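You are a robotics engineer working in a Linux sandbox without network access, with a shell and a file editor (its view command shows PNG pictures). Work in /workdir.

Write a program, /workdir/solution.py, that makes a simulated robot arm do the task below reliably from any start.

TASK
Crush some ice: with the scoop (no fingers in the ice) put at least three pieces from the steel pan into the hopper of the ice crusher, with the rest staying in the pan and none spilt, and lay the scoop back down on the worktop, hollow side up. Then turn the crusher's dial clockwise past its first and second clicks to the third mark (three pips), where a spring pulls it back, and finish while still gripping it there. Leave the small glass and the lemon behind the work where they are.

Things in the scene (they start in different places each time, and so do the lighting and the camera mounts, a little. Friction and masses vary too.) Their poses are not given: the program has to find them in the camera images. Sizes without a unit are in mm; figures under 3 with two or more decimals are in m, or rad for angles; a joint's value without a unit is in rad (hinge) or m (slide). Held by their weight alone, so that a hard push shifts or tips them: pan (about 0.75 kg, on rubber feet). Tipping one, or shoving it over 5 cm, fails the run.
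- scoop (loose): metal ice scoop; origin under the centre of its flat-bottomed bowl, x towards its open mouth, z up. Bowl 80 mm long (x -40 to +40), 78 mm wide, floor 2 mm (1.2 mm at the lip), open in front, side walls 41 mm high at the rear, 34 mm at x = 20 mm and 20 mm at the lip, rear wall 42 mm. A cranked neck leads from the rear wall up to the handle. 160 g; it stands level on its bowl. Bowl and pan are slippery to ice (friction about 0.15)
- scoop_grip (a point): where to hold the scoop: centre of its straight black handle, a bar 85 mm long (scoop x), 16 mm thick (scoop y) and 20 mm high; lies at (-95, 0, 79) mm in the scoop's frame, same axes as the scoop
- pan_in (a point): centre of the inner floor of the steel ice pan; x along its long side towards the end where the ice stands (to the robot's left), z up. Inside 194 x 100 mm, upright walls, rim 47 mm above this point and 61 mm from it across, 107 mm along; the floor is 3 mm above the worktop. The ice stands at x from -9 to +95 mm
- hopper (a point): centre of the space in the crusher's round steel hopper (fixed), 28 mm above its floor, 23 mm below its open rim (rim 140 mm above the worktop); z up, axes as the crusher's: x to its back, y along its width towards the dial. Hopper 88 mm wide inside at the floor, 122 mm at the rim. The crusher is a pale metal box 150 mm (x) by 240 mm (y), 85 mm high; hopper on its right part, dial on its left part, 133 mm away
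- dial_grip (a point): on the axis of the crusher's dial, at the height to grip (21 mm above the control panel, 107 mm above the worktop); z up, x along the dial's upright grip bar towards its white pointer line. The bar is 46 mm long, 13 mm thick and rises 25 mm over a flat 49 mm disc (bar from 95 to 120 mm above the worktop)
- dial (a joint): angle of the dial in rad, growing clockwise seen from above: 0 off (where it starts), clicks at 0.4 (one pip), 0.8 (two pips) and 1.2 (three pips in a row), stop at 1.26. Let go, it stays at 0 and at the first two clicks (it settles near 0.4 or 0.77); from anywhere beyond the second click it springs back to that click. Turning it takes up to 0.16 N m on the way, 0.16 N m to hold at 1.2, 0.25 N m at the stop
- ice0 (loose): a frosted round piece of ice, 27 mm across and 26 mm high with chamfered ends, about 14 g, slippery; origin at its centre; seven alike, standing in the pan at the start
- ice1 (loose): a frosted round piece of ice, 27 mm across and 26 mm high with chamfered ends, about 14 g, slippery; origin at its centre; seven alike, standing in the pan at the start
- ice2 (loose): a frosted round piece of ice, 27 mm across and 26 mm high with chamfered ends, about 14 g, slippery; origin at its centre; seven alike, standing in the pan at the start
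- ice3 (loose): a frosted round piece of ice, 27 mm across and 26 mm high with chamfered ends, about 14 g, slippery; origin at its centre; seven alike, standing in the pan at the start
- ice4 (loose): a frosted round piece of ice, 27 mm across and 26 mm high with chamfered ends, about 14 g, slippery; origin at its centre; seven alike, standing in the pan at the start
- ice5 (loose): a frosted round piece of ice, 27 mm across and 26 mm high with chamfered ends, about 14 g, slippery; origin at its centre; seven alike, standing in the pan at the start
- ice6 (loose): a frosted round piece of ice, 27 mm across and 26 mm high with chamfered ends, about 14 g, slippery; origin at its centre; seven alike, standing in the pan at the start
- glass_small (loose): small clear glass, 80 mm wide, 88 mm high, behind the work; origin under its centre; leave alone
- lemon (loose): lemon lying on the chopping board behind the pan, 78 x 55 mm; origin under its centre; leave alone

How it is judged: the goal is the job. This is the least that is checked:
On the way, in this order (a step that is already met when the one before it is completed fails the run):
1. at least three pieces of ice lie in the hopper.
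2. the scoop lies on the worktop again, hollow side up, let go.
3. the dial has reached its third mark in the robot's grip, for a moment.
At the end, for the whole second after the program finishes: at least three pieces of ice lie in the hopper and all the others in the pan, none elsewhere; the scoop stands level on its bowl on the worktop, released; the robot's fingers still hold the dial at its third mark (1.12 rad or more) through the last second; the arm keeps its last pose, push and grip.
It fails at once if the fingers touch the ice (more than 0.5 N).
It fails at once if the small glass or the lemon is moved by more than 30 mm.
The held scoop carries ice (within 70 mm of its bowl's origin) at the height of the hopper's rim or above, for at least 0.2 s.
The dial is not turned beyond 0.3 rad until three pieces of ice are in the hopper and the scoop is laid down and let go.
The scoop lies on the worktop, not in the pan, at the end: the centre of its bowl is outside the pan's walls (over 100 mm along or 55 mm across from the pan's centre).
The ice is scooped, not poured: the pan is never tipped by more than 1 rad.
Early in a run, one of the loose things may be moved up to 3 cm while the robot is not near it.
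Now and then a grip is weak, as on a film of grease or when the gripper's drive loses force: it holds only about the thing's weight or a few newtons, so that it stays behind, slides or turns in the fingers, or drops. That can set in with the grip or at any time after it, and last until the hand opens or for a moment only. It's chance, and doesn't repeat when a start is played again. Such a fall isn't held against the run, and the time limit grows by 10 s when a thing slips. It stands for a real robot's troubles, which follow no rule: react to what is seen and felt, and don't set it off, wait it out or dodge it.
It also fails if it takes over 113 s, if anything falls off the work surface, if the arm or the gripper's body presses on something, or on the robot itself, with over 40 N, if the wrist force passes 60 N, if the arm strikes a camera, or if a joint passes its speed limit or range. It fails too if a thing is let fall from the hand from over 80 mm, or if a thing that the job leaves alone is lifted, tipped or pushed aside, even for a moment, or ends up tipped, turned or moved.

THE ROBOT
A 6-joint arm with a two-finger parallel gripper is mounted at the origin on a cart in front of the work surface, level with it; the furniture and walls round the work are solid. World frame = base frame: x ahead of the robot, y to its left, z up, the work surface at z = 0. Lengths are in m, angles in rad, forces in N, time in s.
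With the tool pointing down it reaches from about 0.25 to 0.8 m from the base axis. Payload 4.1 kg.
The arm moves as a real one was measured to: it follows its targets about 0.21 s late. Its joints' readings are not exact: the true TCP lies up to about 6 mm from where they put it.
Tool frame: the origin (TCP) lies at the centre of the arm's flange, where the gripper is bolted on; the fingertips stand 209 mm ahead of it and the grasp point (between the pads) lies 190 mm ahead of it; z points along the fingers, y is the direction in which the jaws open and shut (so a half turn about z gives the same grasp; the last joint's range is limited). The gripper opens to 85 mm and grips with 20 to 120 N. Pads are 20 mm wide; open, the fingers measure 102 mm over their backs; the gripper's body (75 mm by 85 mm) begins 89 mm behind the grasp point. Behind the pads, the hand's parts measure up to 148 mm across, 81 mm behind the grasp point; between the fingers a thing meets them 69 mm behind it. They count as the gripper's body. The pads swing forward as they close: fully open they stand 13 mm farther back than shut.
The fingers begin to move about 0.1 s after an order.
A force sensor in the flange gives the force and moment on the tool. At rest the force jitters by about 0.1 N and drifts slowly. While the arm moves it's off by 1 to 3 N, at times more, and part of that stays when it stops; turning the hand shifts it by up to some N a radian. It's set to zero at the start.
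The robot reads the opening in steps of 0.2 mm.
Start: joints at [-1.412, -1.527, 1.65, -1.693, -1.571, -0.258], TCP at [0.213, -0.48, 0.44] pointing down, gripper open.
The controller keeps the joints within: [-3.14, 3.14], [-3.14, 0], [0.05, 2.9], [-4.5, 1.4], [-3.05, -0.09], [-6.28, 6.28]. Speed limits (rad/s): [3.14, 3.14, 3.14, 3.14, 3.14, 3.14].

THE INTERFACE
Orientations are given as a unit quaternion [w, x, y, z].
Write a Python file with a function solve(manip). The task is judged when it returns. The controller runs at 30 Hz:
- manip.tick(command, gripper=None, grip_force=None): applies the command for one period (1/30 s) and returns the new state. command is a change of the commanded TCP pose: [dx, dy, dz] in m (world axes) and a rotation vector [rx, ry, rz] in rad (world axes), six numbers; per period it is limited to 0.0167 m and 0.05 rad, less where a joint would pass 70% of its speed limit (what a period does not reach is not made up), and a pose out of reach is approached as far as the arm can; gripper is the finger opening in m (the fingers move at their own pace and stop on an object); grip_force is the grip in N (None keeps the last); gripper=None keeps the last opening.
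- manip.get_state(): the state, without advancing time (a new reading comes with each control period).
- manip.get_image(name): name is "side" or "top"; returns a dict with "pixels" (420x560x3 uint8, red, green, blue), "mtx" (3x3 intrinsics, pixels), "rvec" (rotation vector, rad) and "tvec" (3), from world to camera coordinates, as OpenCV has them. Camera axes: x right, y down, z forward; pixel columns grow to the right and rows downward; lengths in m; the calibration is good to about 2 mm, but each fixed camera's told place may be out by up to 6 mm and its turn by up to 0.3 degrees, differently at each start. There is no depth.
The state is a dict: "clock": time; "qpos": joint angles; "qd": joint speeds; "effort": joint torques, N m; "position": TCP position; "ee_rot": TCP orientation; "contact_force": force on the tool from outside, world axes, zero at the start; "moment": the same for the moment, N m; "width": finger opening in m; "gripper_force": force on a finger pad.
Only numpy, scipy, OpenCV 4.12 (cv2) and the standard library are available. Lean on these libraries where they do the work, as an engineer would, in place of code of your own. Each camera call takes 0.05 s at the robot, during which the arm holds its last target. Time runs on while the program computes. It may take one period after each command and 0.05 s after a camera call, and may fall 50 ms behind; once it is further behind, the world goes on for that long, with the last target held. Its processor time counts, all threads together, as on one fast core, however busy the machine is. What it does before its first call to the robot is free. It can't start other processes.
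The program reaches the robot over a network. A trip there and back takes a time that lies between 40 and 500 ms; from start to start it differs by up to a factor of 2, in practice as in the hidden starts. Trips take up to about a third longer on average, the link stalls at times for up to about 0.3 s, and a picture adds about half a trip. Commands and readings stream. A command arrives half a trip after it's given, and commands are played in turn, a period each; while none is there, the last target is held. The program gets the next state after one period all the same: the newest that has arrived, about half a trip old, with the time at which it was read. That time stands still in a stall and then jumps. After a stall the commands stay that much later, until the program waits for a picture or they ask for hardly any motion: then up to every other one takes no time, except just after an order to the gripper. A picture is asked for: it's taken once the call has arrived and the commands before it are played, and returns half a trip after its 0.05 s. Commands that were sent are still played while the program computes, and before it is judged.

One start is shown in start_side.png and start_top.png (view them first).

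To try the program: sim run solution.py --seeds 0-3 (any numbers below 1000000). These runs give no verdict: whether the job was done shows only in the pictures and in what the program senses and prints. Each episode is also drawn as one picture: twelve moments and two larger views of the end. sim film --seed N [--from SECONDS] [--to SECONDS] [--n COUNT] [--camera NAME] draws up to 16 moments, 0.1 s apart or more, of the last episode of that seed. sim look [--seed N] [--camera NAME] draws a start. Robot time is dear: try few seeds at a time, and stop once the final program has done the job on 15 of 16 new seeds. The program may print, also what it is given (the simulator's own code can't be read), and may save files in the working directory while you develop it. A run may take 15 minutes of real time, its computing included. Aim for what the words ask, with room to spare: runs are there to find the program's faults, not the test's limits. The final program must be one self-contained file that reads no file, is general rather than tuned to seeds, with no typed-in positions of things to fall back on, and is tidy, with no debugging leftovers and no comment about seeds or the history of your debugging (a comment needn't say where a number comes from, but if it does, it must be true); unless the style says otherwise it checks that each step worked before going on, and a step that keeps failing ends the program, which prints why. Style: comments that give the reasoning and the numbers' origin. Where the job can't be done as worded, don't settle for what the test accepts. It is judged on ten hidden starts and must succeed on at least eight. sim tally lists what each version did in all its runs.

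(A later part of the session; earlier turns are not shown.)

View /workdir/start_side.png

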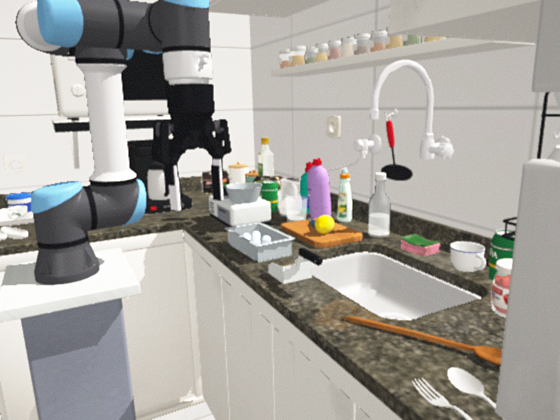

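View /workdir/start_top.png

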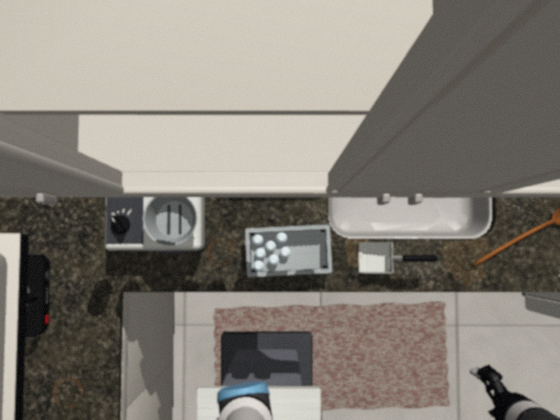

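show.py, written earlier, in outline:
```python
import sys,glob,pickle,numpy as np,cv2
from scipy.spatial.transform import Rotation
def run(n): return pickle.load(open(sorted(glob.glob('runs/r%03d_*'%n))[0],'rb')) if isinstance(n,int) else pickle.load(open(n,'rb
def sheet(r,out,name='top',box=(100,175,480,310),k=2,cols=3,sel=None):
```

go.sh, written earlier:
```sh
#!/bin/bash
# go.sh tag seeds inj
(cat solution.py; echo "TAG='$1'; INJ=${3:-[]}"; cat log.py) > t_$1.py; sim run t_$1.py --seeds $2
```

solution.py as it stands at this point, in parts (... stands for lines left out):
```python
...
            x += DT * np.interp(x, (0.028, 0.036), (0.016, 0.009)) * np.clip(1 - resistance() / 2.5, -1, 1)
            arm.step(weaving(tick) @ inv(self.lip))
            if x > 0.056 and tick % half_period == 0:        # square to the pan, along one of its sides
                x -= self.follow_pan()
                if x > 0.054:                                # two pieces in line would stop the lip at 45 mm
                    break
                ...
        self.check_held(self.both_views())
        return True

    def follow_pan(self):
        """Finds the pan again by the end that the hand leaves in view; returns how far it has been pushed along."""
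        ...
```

```bash
cd /workdir && ./go.sh p 102; ./go.sh q 100; ./go.sh u 105
```

```text
seed 102: ran (65.73 s, 2.36 s of it while the program computed)
  peaks (forces smoothed over 0.04 s; joint_speed as a share of its limit): {'wrist_N': 10.45, 'joint_speed': 0.34}
  printed:
    slip: the scoop is not seen where it was gripped
    > recover 7.7
    0 pieces seen in the hopper, 7 in the pan
    find_fallen_scoop [ 0.491 -0.42   0.077] [ 1.68 -0.02 -0.  ] 
    pan pushed 0.0001 29.6
    find_held_scoop [-0.096  0.     0.08 ] [ 0.   -0.03  0.  ] 0.0
    4 pieces seen in the hopper, 3 in the pan
    find_held_scoop [-0.096  0.     0.075] [0.   0.04 0.  ] 0.0
    > turn_dial 48.4
    holding the dial at its third mark; the torque rose by 0.12 N m into it
    runs/p_47.pkl
seed 102 drawn, picture: /workdir/pics/film_36_102.png
1 run
seed 100: ran (29.09 s, 0.72 s of it while the program computed)
  peaks (forces smoothed over 0.04 s; joint_speed as a share of its limit): {'wrist_N': 5.21, 'joint_speed': 0.28}
  printed:
    pan pushed 0.0128 20.5
    pan pushed 0.0145 24.4
    stopped: the ice is jammed, and the pan slides instead
    runs/q_7265.pkl
seed 100 drawn, picture: /workdir/pics/film_37_100.png
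1 run
seed 105: ran (69.74 s, 1.13 s of it while the program computed)
  peaks (forces smoothed over 0.04 s; joint_speed as a share of its limit): {'wrist_N': 16.1, 'joint_speed': 0.32}
  printed:
    pan pushed 0.0004 20.0
    find_held_scoop [-0.102  0.     0.081] [0.   0.06 0.  ] 0.0
    4 pieces seen in the hopper, 3 in the pan
    find_held_scoop [-0.098  0.     0.083] [ 0.   -0.02  0.  ] 0.0
    > turn_dial 39.5
    slip: the dial has not come round with the hand
    holding the dial at its third mark; the torque rose by 0.10 N m into it
    runs/u_422.pkl
seed 105 drawn, picture: /workdir/pics/film_38_105.png
1 run
```

```bash
cd /workdir && python3 - <<'E'
from show import *
r=run('runs/q_7265.pkl');sheet(r,'/tmp/a.png',k=3,cols=2,box=(170,180,480,300));plot(r,'/tmp/b.png',7,30)
r=run('runs/u_422.pkl');plot(r,'/tmp/c.png',39,70)
r=run('runs/p_47.pkl');sheet(r,'/tmp/d.png',k=4,cols=3,box=(330,190,480,290))
E
```

View /tmp/a.png

View /tmp/b.png

View /tmp/c.png

View /tmp/d.png

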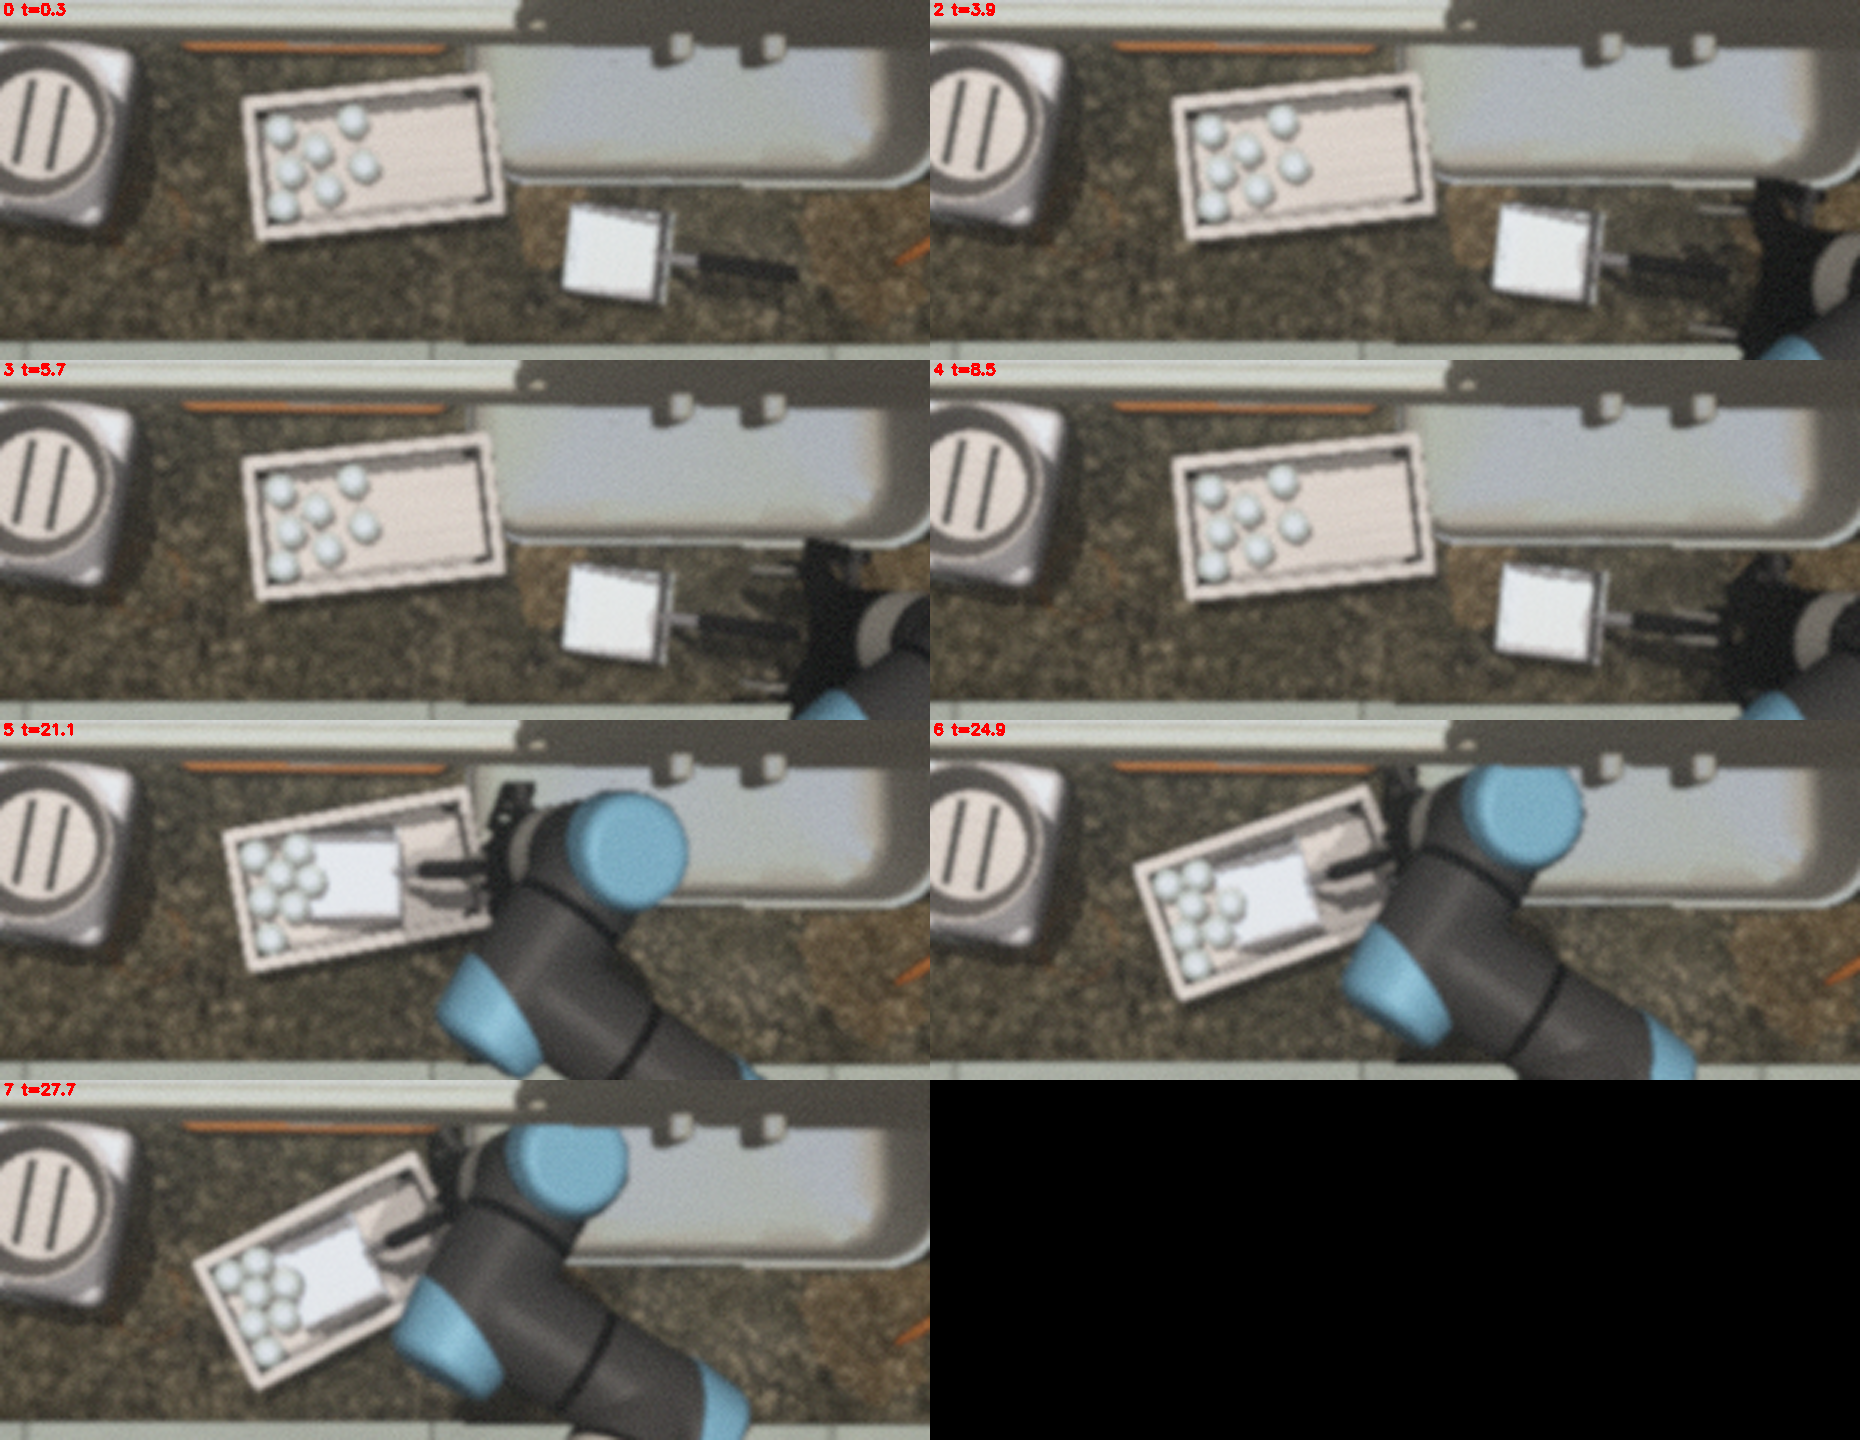

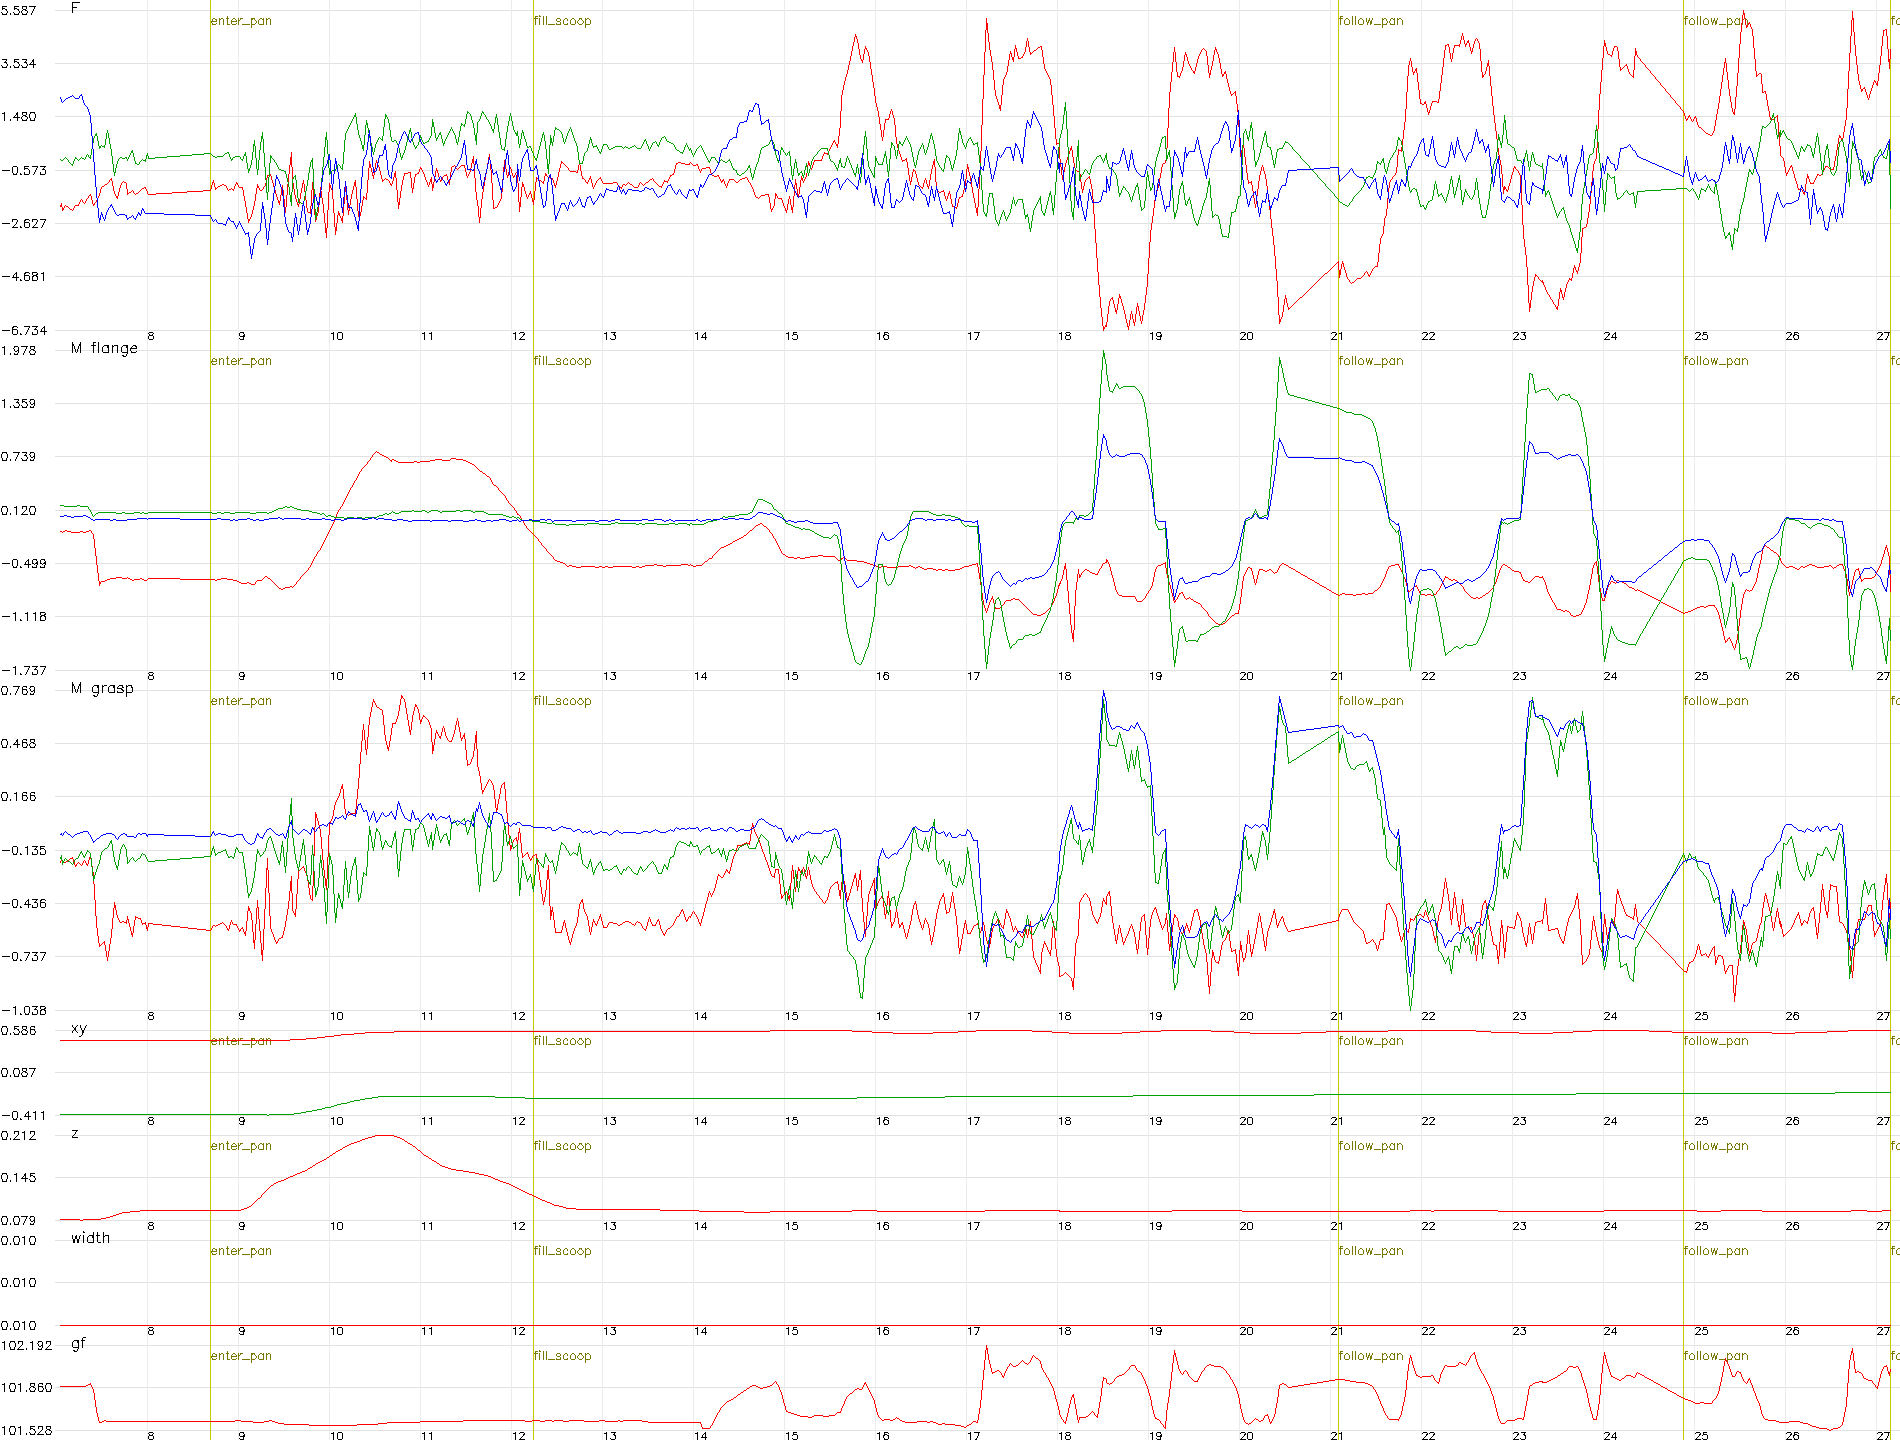

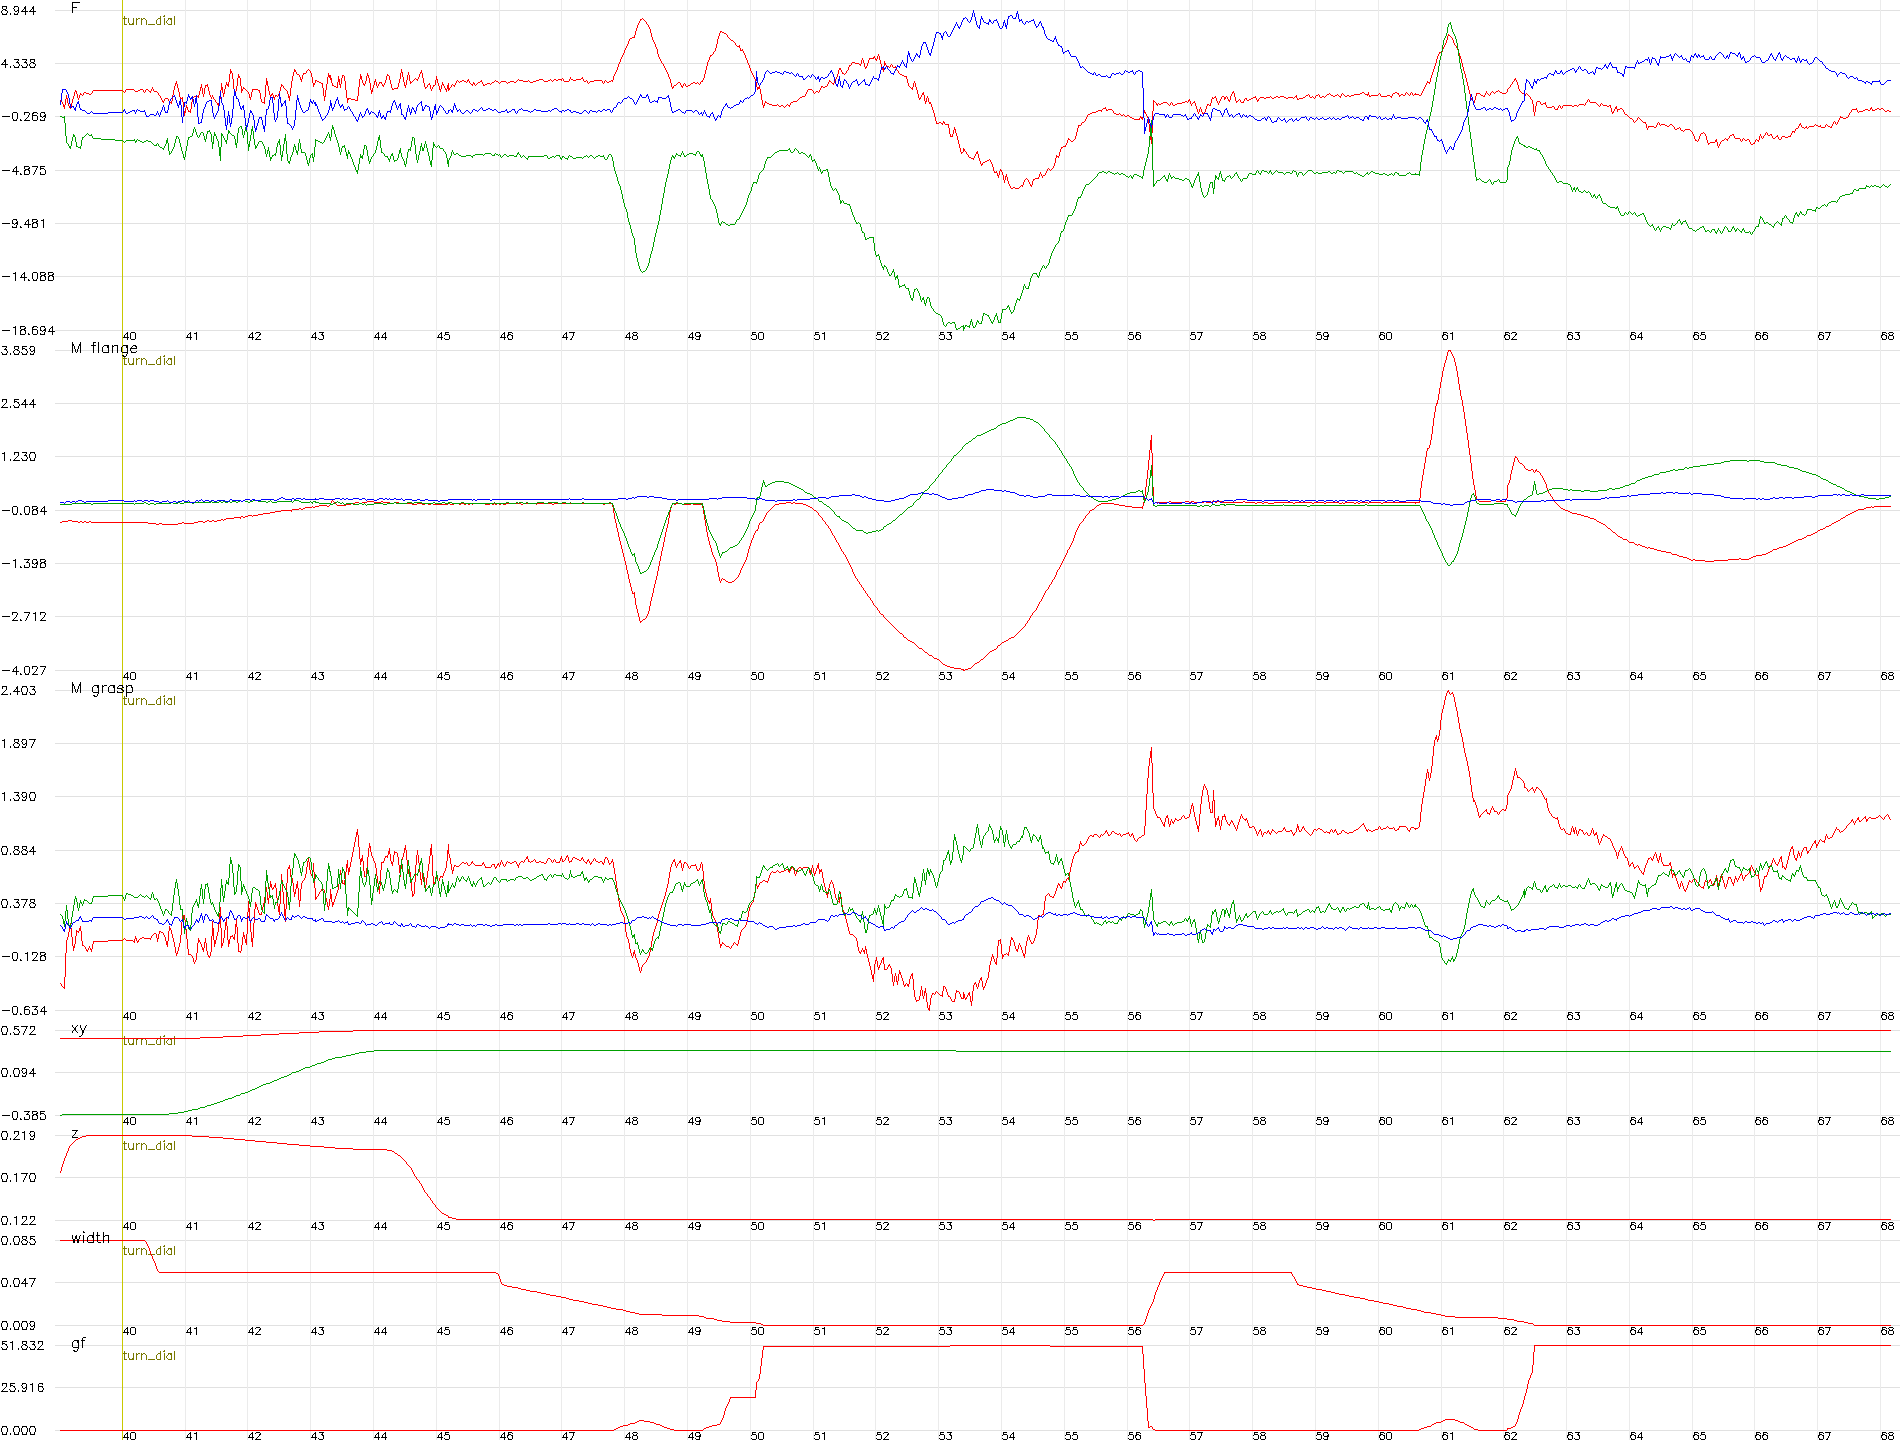

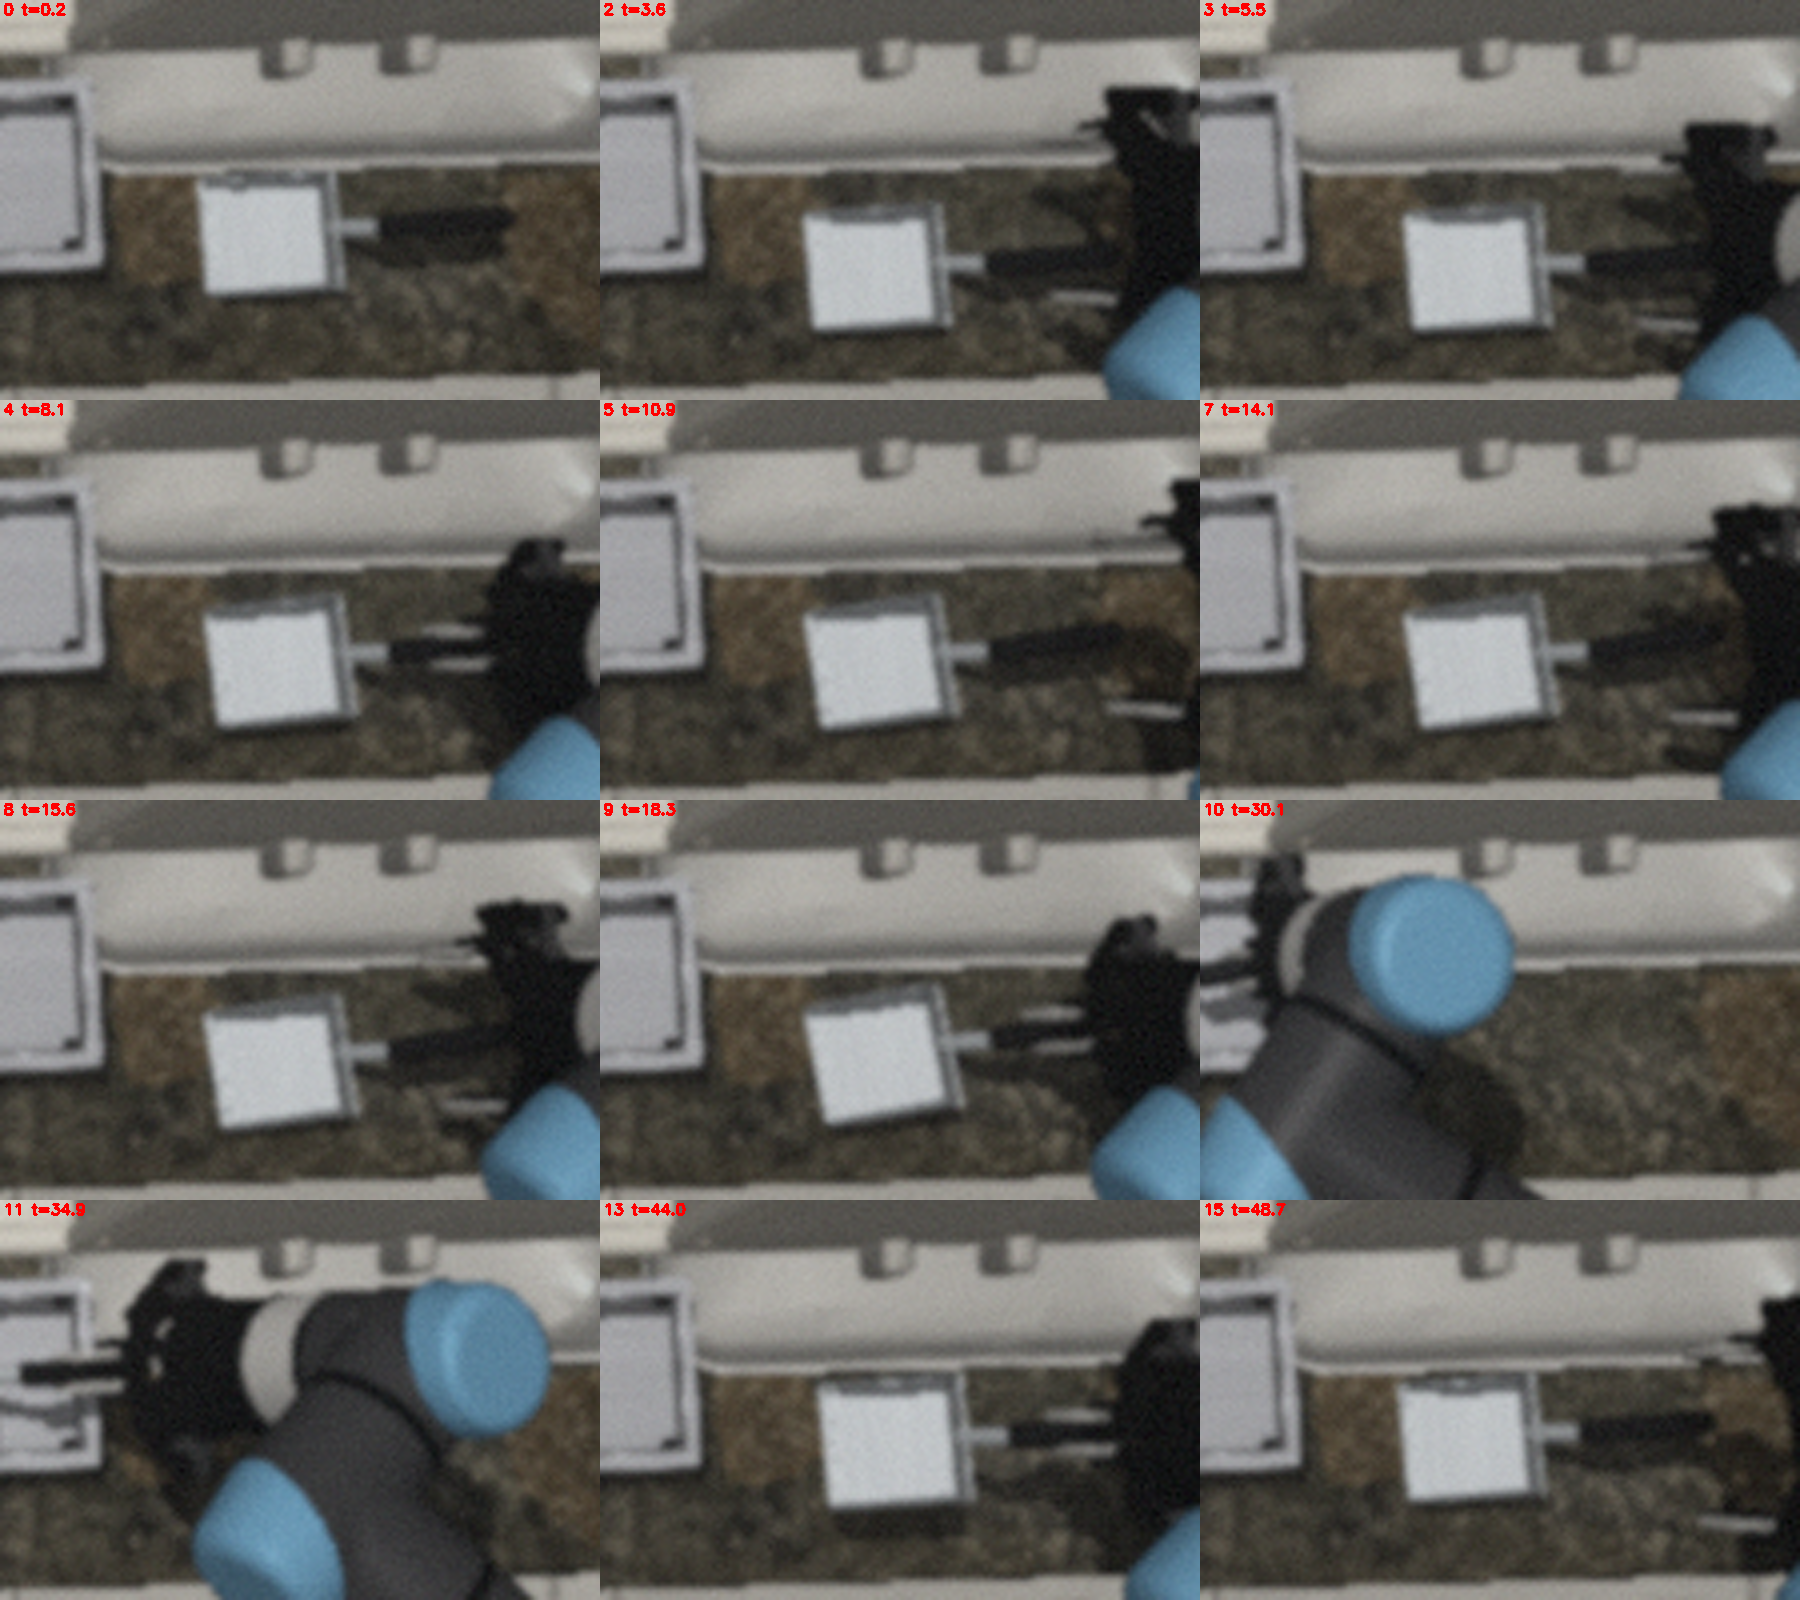

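```bash
cd /workdir && sim film --seed 100 --from 15 --to 21 --n 16 --camera top; cat s2.py; cat opt2.py; nproc; which gcc cc g++; python3 -c "import numba" 
```

```text
picture: /workdir/pics/part_2_100.png
import numpy as np
from s2d import layout,A
CR=np.array([83.5-36.5j,56.5-36.5j,70-13.3j,83.5+9.6j,56.5+9.6j,83.5+36.5j,56.5+36.5j])
CR2=np.array([83.5-36.5j,56.5-36.5j,83.5+36.5j,56.5+36.5j,83.5+9j,70-13j,45+0j])
def starts(n,kind,rng):
    if kind=='nom': return layout(n,rng),np.full(n,0.)
    if kind=='rand': return layout(n,rng,True),np.full(n,-8.)
    P=np.tile(CR,(n,1));P[::2]=P[::2].conj();P=P+rng.normal(0,.05,P.shape);return P,np.full(n,36.)
def sim(pol,P,x0,T=10,rl=8.5,mu=.22,seed=0,spin=0,delay=.55,trace=None):
    n=len(P);rng=np.random.default_rng(seed);P=P.copy();V=0*P;W=np.zeros(P.shape);dt=.002;k=4.;m=6e-5;In=m*91;Wt=.137;R=13.5
    err=rng.normal(0,1.2,n);mem={};d=np.zeros(n,complex);pan=np.zeros(n,complex);hist=[];prev=None;st={'x':x0.copy()}
    def con(key,nrm,pen,vrel,spin):
        fn=np.where(pen>0,np.maximum(k*pen-.006*(vrel*np.conj(nrm)).real,0),0)
        t=1j*nrm;vt=(vrel*np.conj(t)).real-spin*R
        ft=np.clip(mem.get(key,0)-vt*dt*2,-mu*fn,mu*fn);mem[key]=ft
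        return fn*nrm+ft*t,-ft*R
    cmd=None;lag=int((delay-.1)/.032);best=np.zeros(n)
    for it in range(int(T/dt)):
        t=it*dt
        if it%16==0:
            hist.append((x0 if cmd is None else act.real.copy(),-d.real*1.8))
            xm,F=hist[max(0,len(hist)-1-lag)]
            st['pan']=pan
            x,s,psi,th=pol(t,st,xm,F);cmd=x+1j*(s+err);psi=psi+0*x;th=th+0*x
        if it==0: act=cmd.copy();pp=psi.copy()
        act+=(cmd-act)*dt*10;pp+=(psi-pp)*dt*10
        C=act+d-pan-20*np.sin(th)
        Lb=np.minimum(80*np.cos(th),47/np.tan(th+1e-3));ov=20*np.sin(th);sn=np.sin(pp)
        lo=-50+39*np.cos(pp)+np.maximum(-ov*sn,Lb*sn);hi=50-39*np.cos(pp)+np.minimum(-ov*sn,Lb*sn)
        fw=1j*k*(C.imag.clip(lo,hi)-C.imag)
        C=C[:,None];e=np.exp(1j*pp)[:,None]
        vs=0*C if prev is None else (C-prev)/dt;prev=C
        f=0*P;tq=0*W
        dd=P@A.T;r=abs(dd);a,b=con(0,dd/r,2*R-r,V@A.T,W@abs(A).T);f+=a@A;tq+=b@abs(A)
        a,b=con(1,-1+0j,P.real+R-97,V,W);f+=a;tq+=b
        sg=np.sign(P.imag);a,b=con(2,-1j*sg,abs(P.imag)+R-50,V,W);f+=a;tq+=b
        q=(P-C)/e;sg=np.sign(q.imag)
        c=np.minimum(q.real,ov[:,None])+1j*sg*abs(q.imag).clip(37,39);dd=q-c;r=abs(dd)+1e-9
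        a,b=con(3,dd/r*e,R-r,V-vs,W);tq+=b;fs=a
        ins=abs(q.imag)<39;u=rl-q.real;sl=(Wt*np.tan(th))[:,None]
        lipf=np.where(u<1.5,np.clip(u*1.5,0,.16+.5*sl),np.where(q.real>0,.5*sl+.01,sl))*ins
        vt=((V-vs)/e).imag
        fs=fs+e*(lipf-1j*np.clip(vt*.004,-mu*lipf,mu*lipf))+np.where(ins&(q.real<-66),(-66-q.real)*k,0)*e
        f+=fs
        d+=(fw-fs.sum(1)-1.8*d)*dt/.06
        ex=np.maximum(np.hypot(d.real/4.5,d.imag/3.5)*1.8-1,0);pan-=d*ex*dt*40
        vr=V-np.where(ins&(q.real<0),vs,0);f-=vr/np.maximum(abs(vr),2)*.15*Wt+vr*3e-4;tq-=np.clip(W*.2,-.1,.1)
        V+=f/m*dt;W+=tq/In*dt*spin;P+=V*dt
        if it%50==0:
            new=(best==0)&(C[:,0].real+ov>60);best[new]=t
            if it==0: sh=np.zeros(n)
            sh=np.where(best==0,abs(pan),sh)
    return best,sh,(ins&(q.real<-2)).sum(1)
def old(t,st,xm,F):
    x=st['x'];x+=.032*np.interp(x,(28,36),(16,9))*np.clip(1-F/2.5,-.4,1);w=np.clip(1.3*np.sin(2*np.pi*t/1.6-.55),-1,1)
    return np.minimum(x,64+st['pan'].real),10*w,.07*w,.07
def ev(pol,n=24,T=10,**k):
    rng=np.random.default_rng(1);S=[starts(n,kk,rng) for kk in('nom','rand','cr')]
    b,sh,c=sim(pol,np.concatenate([s[0] for s in S]),np.concatenate([s[1] for s in S]),T=T,**k)
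    b=b.reshape(3,n);return (b>0).mean(1).round(2),np.where(b>0,b,T).mean(1).round(1),sh.reshape(3,n).mean(1).round(1)
def mk(S,Ps,Dx,per,th=.07,v=9,Fm=2.5):
    K=len(S);ph=np.arange(2*K+1)/(2*K)
    S2=np.r_[S,-np.array(S),S[0]];P2=np.r_[Ps,-np.array(Ps),Ps[0]];D2=np.r_[Dx,Dx,Dx[0]]
    def pol(t,st,xm,F):
        x=st['x'];x+=.032*np.interp(x,(28,36),(16,v))*np.clip(1-F/Fm,-1,1);u=(t/per)%1
        return np.minimum(x,64+st['pan'].real)+np.interp(u,ph,D2),np.interp(u,ph,S2),np.interp(u,ph,P2),th
    return pol
if __name__=='__main__':
    from multiprocessing import Pool
    C={'old':old}
    for per in (1.6,2.6):
      for S,P in ((10,0),(5,.07),(3,.1),(0,.13),(0,-.13),(7,.04)):
        C['sq %g %g %g'%(S,P,per)]=mk([0,-S,-S,-S],[0,P,P,P],[0]*4,per)
      C['rev-then-toward %g'%per]=mk([0,-5,-5,-10],[0,.07,.07,-.07],[0]*4,per)
      C['toward-then-rev %g'%per]=mk([0,-10,-5,-5],[0,-.07,.07,.07],[0]*4,per)
      C['toward-then-rev jab %g'%per]=mk([0,-10,-5,-5],[0,-.07,.07,.07],[-3,-3,0,2],per)
    def f(n): print('%-28s'%n,*[ev(C[n],mu=mu) for mu in (.15,.25)],flush=True)
    Pool(4).map(f,list(C),1)
from s2 import *
from multiprocessing import Pool
def loop(A,ph,sq,per,th,dx,dph,Fm=2.5,slack=.5):
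    Lb=min(80*np.cos(th),47/np.tan(th));ov=20*np.sin(th)
    def pol(t,st,xm,F):
        x=st['x'];x+=.032*np.interp(x,(28,36),(16,9))*np.clip(1-F/Fm,-1,1);a=2*np.pi*t/per-.55
        psi=A*np.clip(sq*np.sin(a+ph),-1,1);sn=np.sin(psi)
        s=np.clip(11*np.clip(1.3*np.sin(a),-1,1),-50+39*np.cos(psi)+max(-ov*sn,Lb*sn)-slack,50-39*np.cos(psi)+min(-ov*sn,Lb*sn)+slack)
        return np.minimum(x,64+st['pan'].real)+dx*np.cos(2*a+dph),s,psi,th
    return pol
C={}
for th in (.07,.4):
 for A in (.12,.17,.22):
  for ph in (.8,1.2,1.57,2.):
   for dx,dph in ((0,0),(2.5,1.57),(2.5,0),(2.5,-1.57)):
    C[(th,A,ph,dx,dph)]=loop(A,ph,1,2.0,th,dx,dph)
def f(n):
    r=ev(C[n],mu=.27,n=12,T=9);print('%.2f'%(r[1].mean()+.25*r[2].mean()+3*(1-r[0].mean())),n,r,flush=True)
if __name__=='__main__': Pool(4).map(f,list(C),1)
4
which: no gcc in (/usr/local/sbin:/usr/local/bin:/usr/sbin:/usr/bin:/sbin:/bin)
which: no cc in (/usr/local/sbin:/usr/local/bin:/usr/sbin:/usr/bin:/sbin:/bin)
which: no g++ in (/usr/local/sbin:/usr/local/bin:/usr/sbin:/usr/bin:/sbin:/bin)
Traceback (most recent call last):
  File "<string>", line 1, in <module>
    import numba
ModuleNotFoundError: No module named 'numba'
```

View /workdir/pics/part_2_100.png

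```bash
cd /workdir && cat > tj.py <<'E'
from show import *; from solution import *; import glob,sys
# rectified pan views at follow_pan pictures + lateral/axial force in the stroke
o=[]
for f in sorted(glob.glob('runs/*')):
    r=run(f)
    if 'marks' not in r: continue
    ks=[k for k,t in r['marks'] if t=='follow_pan']
    pan=find_pan(View(r['ims'][0]))
    for im in r['ims']:
        if im['name']=='top' and im['k'] in ks:
            v=View(im);model=PAN_MODEL[PAN_MODEL[:,0,0]>0]
            p=search(v,model,PAN_RIM,yaw_of(pan)+np.arange(-.15,.16,.05),np.repeat(pan[:2,3],2)+(-.1,.1,-.05,.17));new=flat(refine(v,model,flat,p)[0])
            d=inv(pan)@new;pan=new
            a=v.plan(v.rgb,pan@up(.022),np.arange(.115,-.05,-.0004),np.arange(.065,-.065,-.0004))[...,::-1].astype(np.uint8).copy()
            cv2.putText(a,f[5:10]+' %.0f %.0f %.2f'%(d[0,3]*1e3,d[1,3]*1e3,yaw_of(d)),(0,14),0,.55,(0,0,255),2);o.append(a)
while len(o)%6:o.append(o[0]*0)
cv2.imwrite('/tmp/a.png',np.vstack([np.hstack(o[i:i+6]) for i in range(0,len(o),6)]))
E
python3 tj.py
```

View /tmp/a.png

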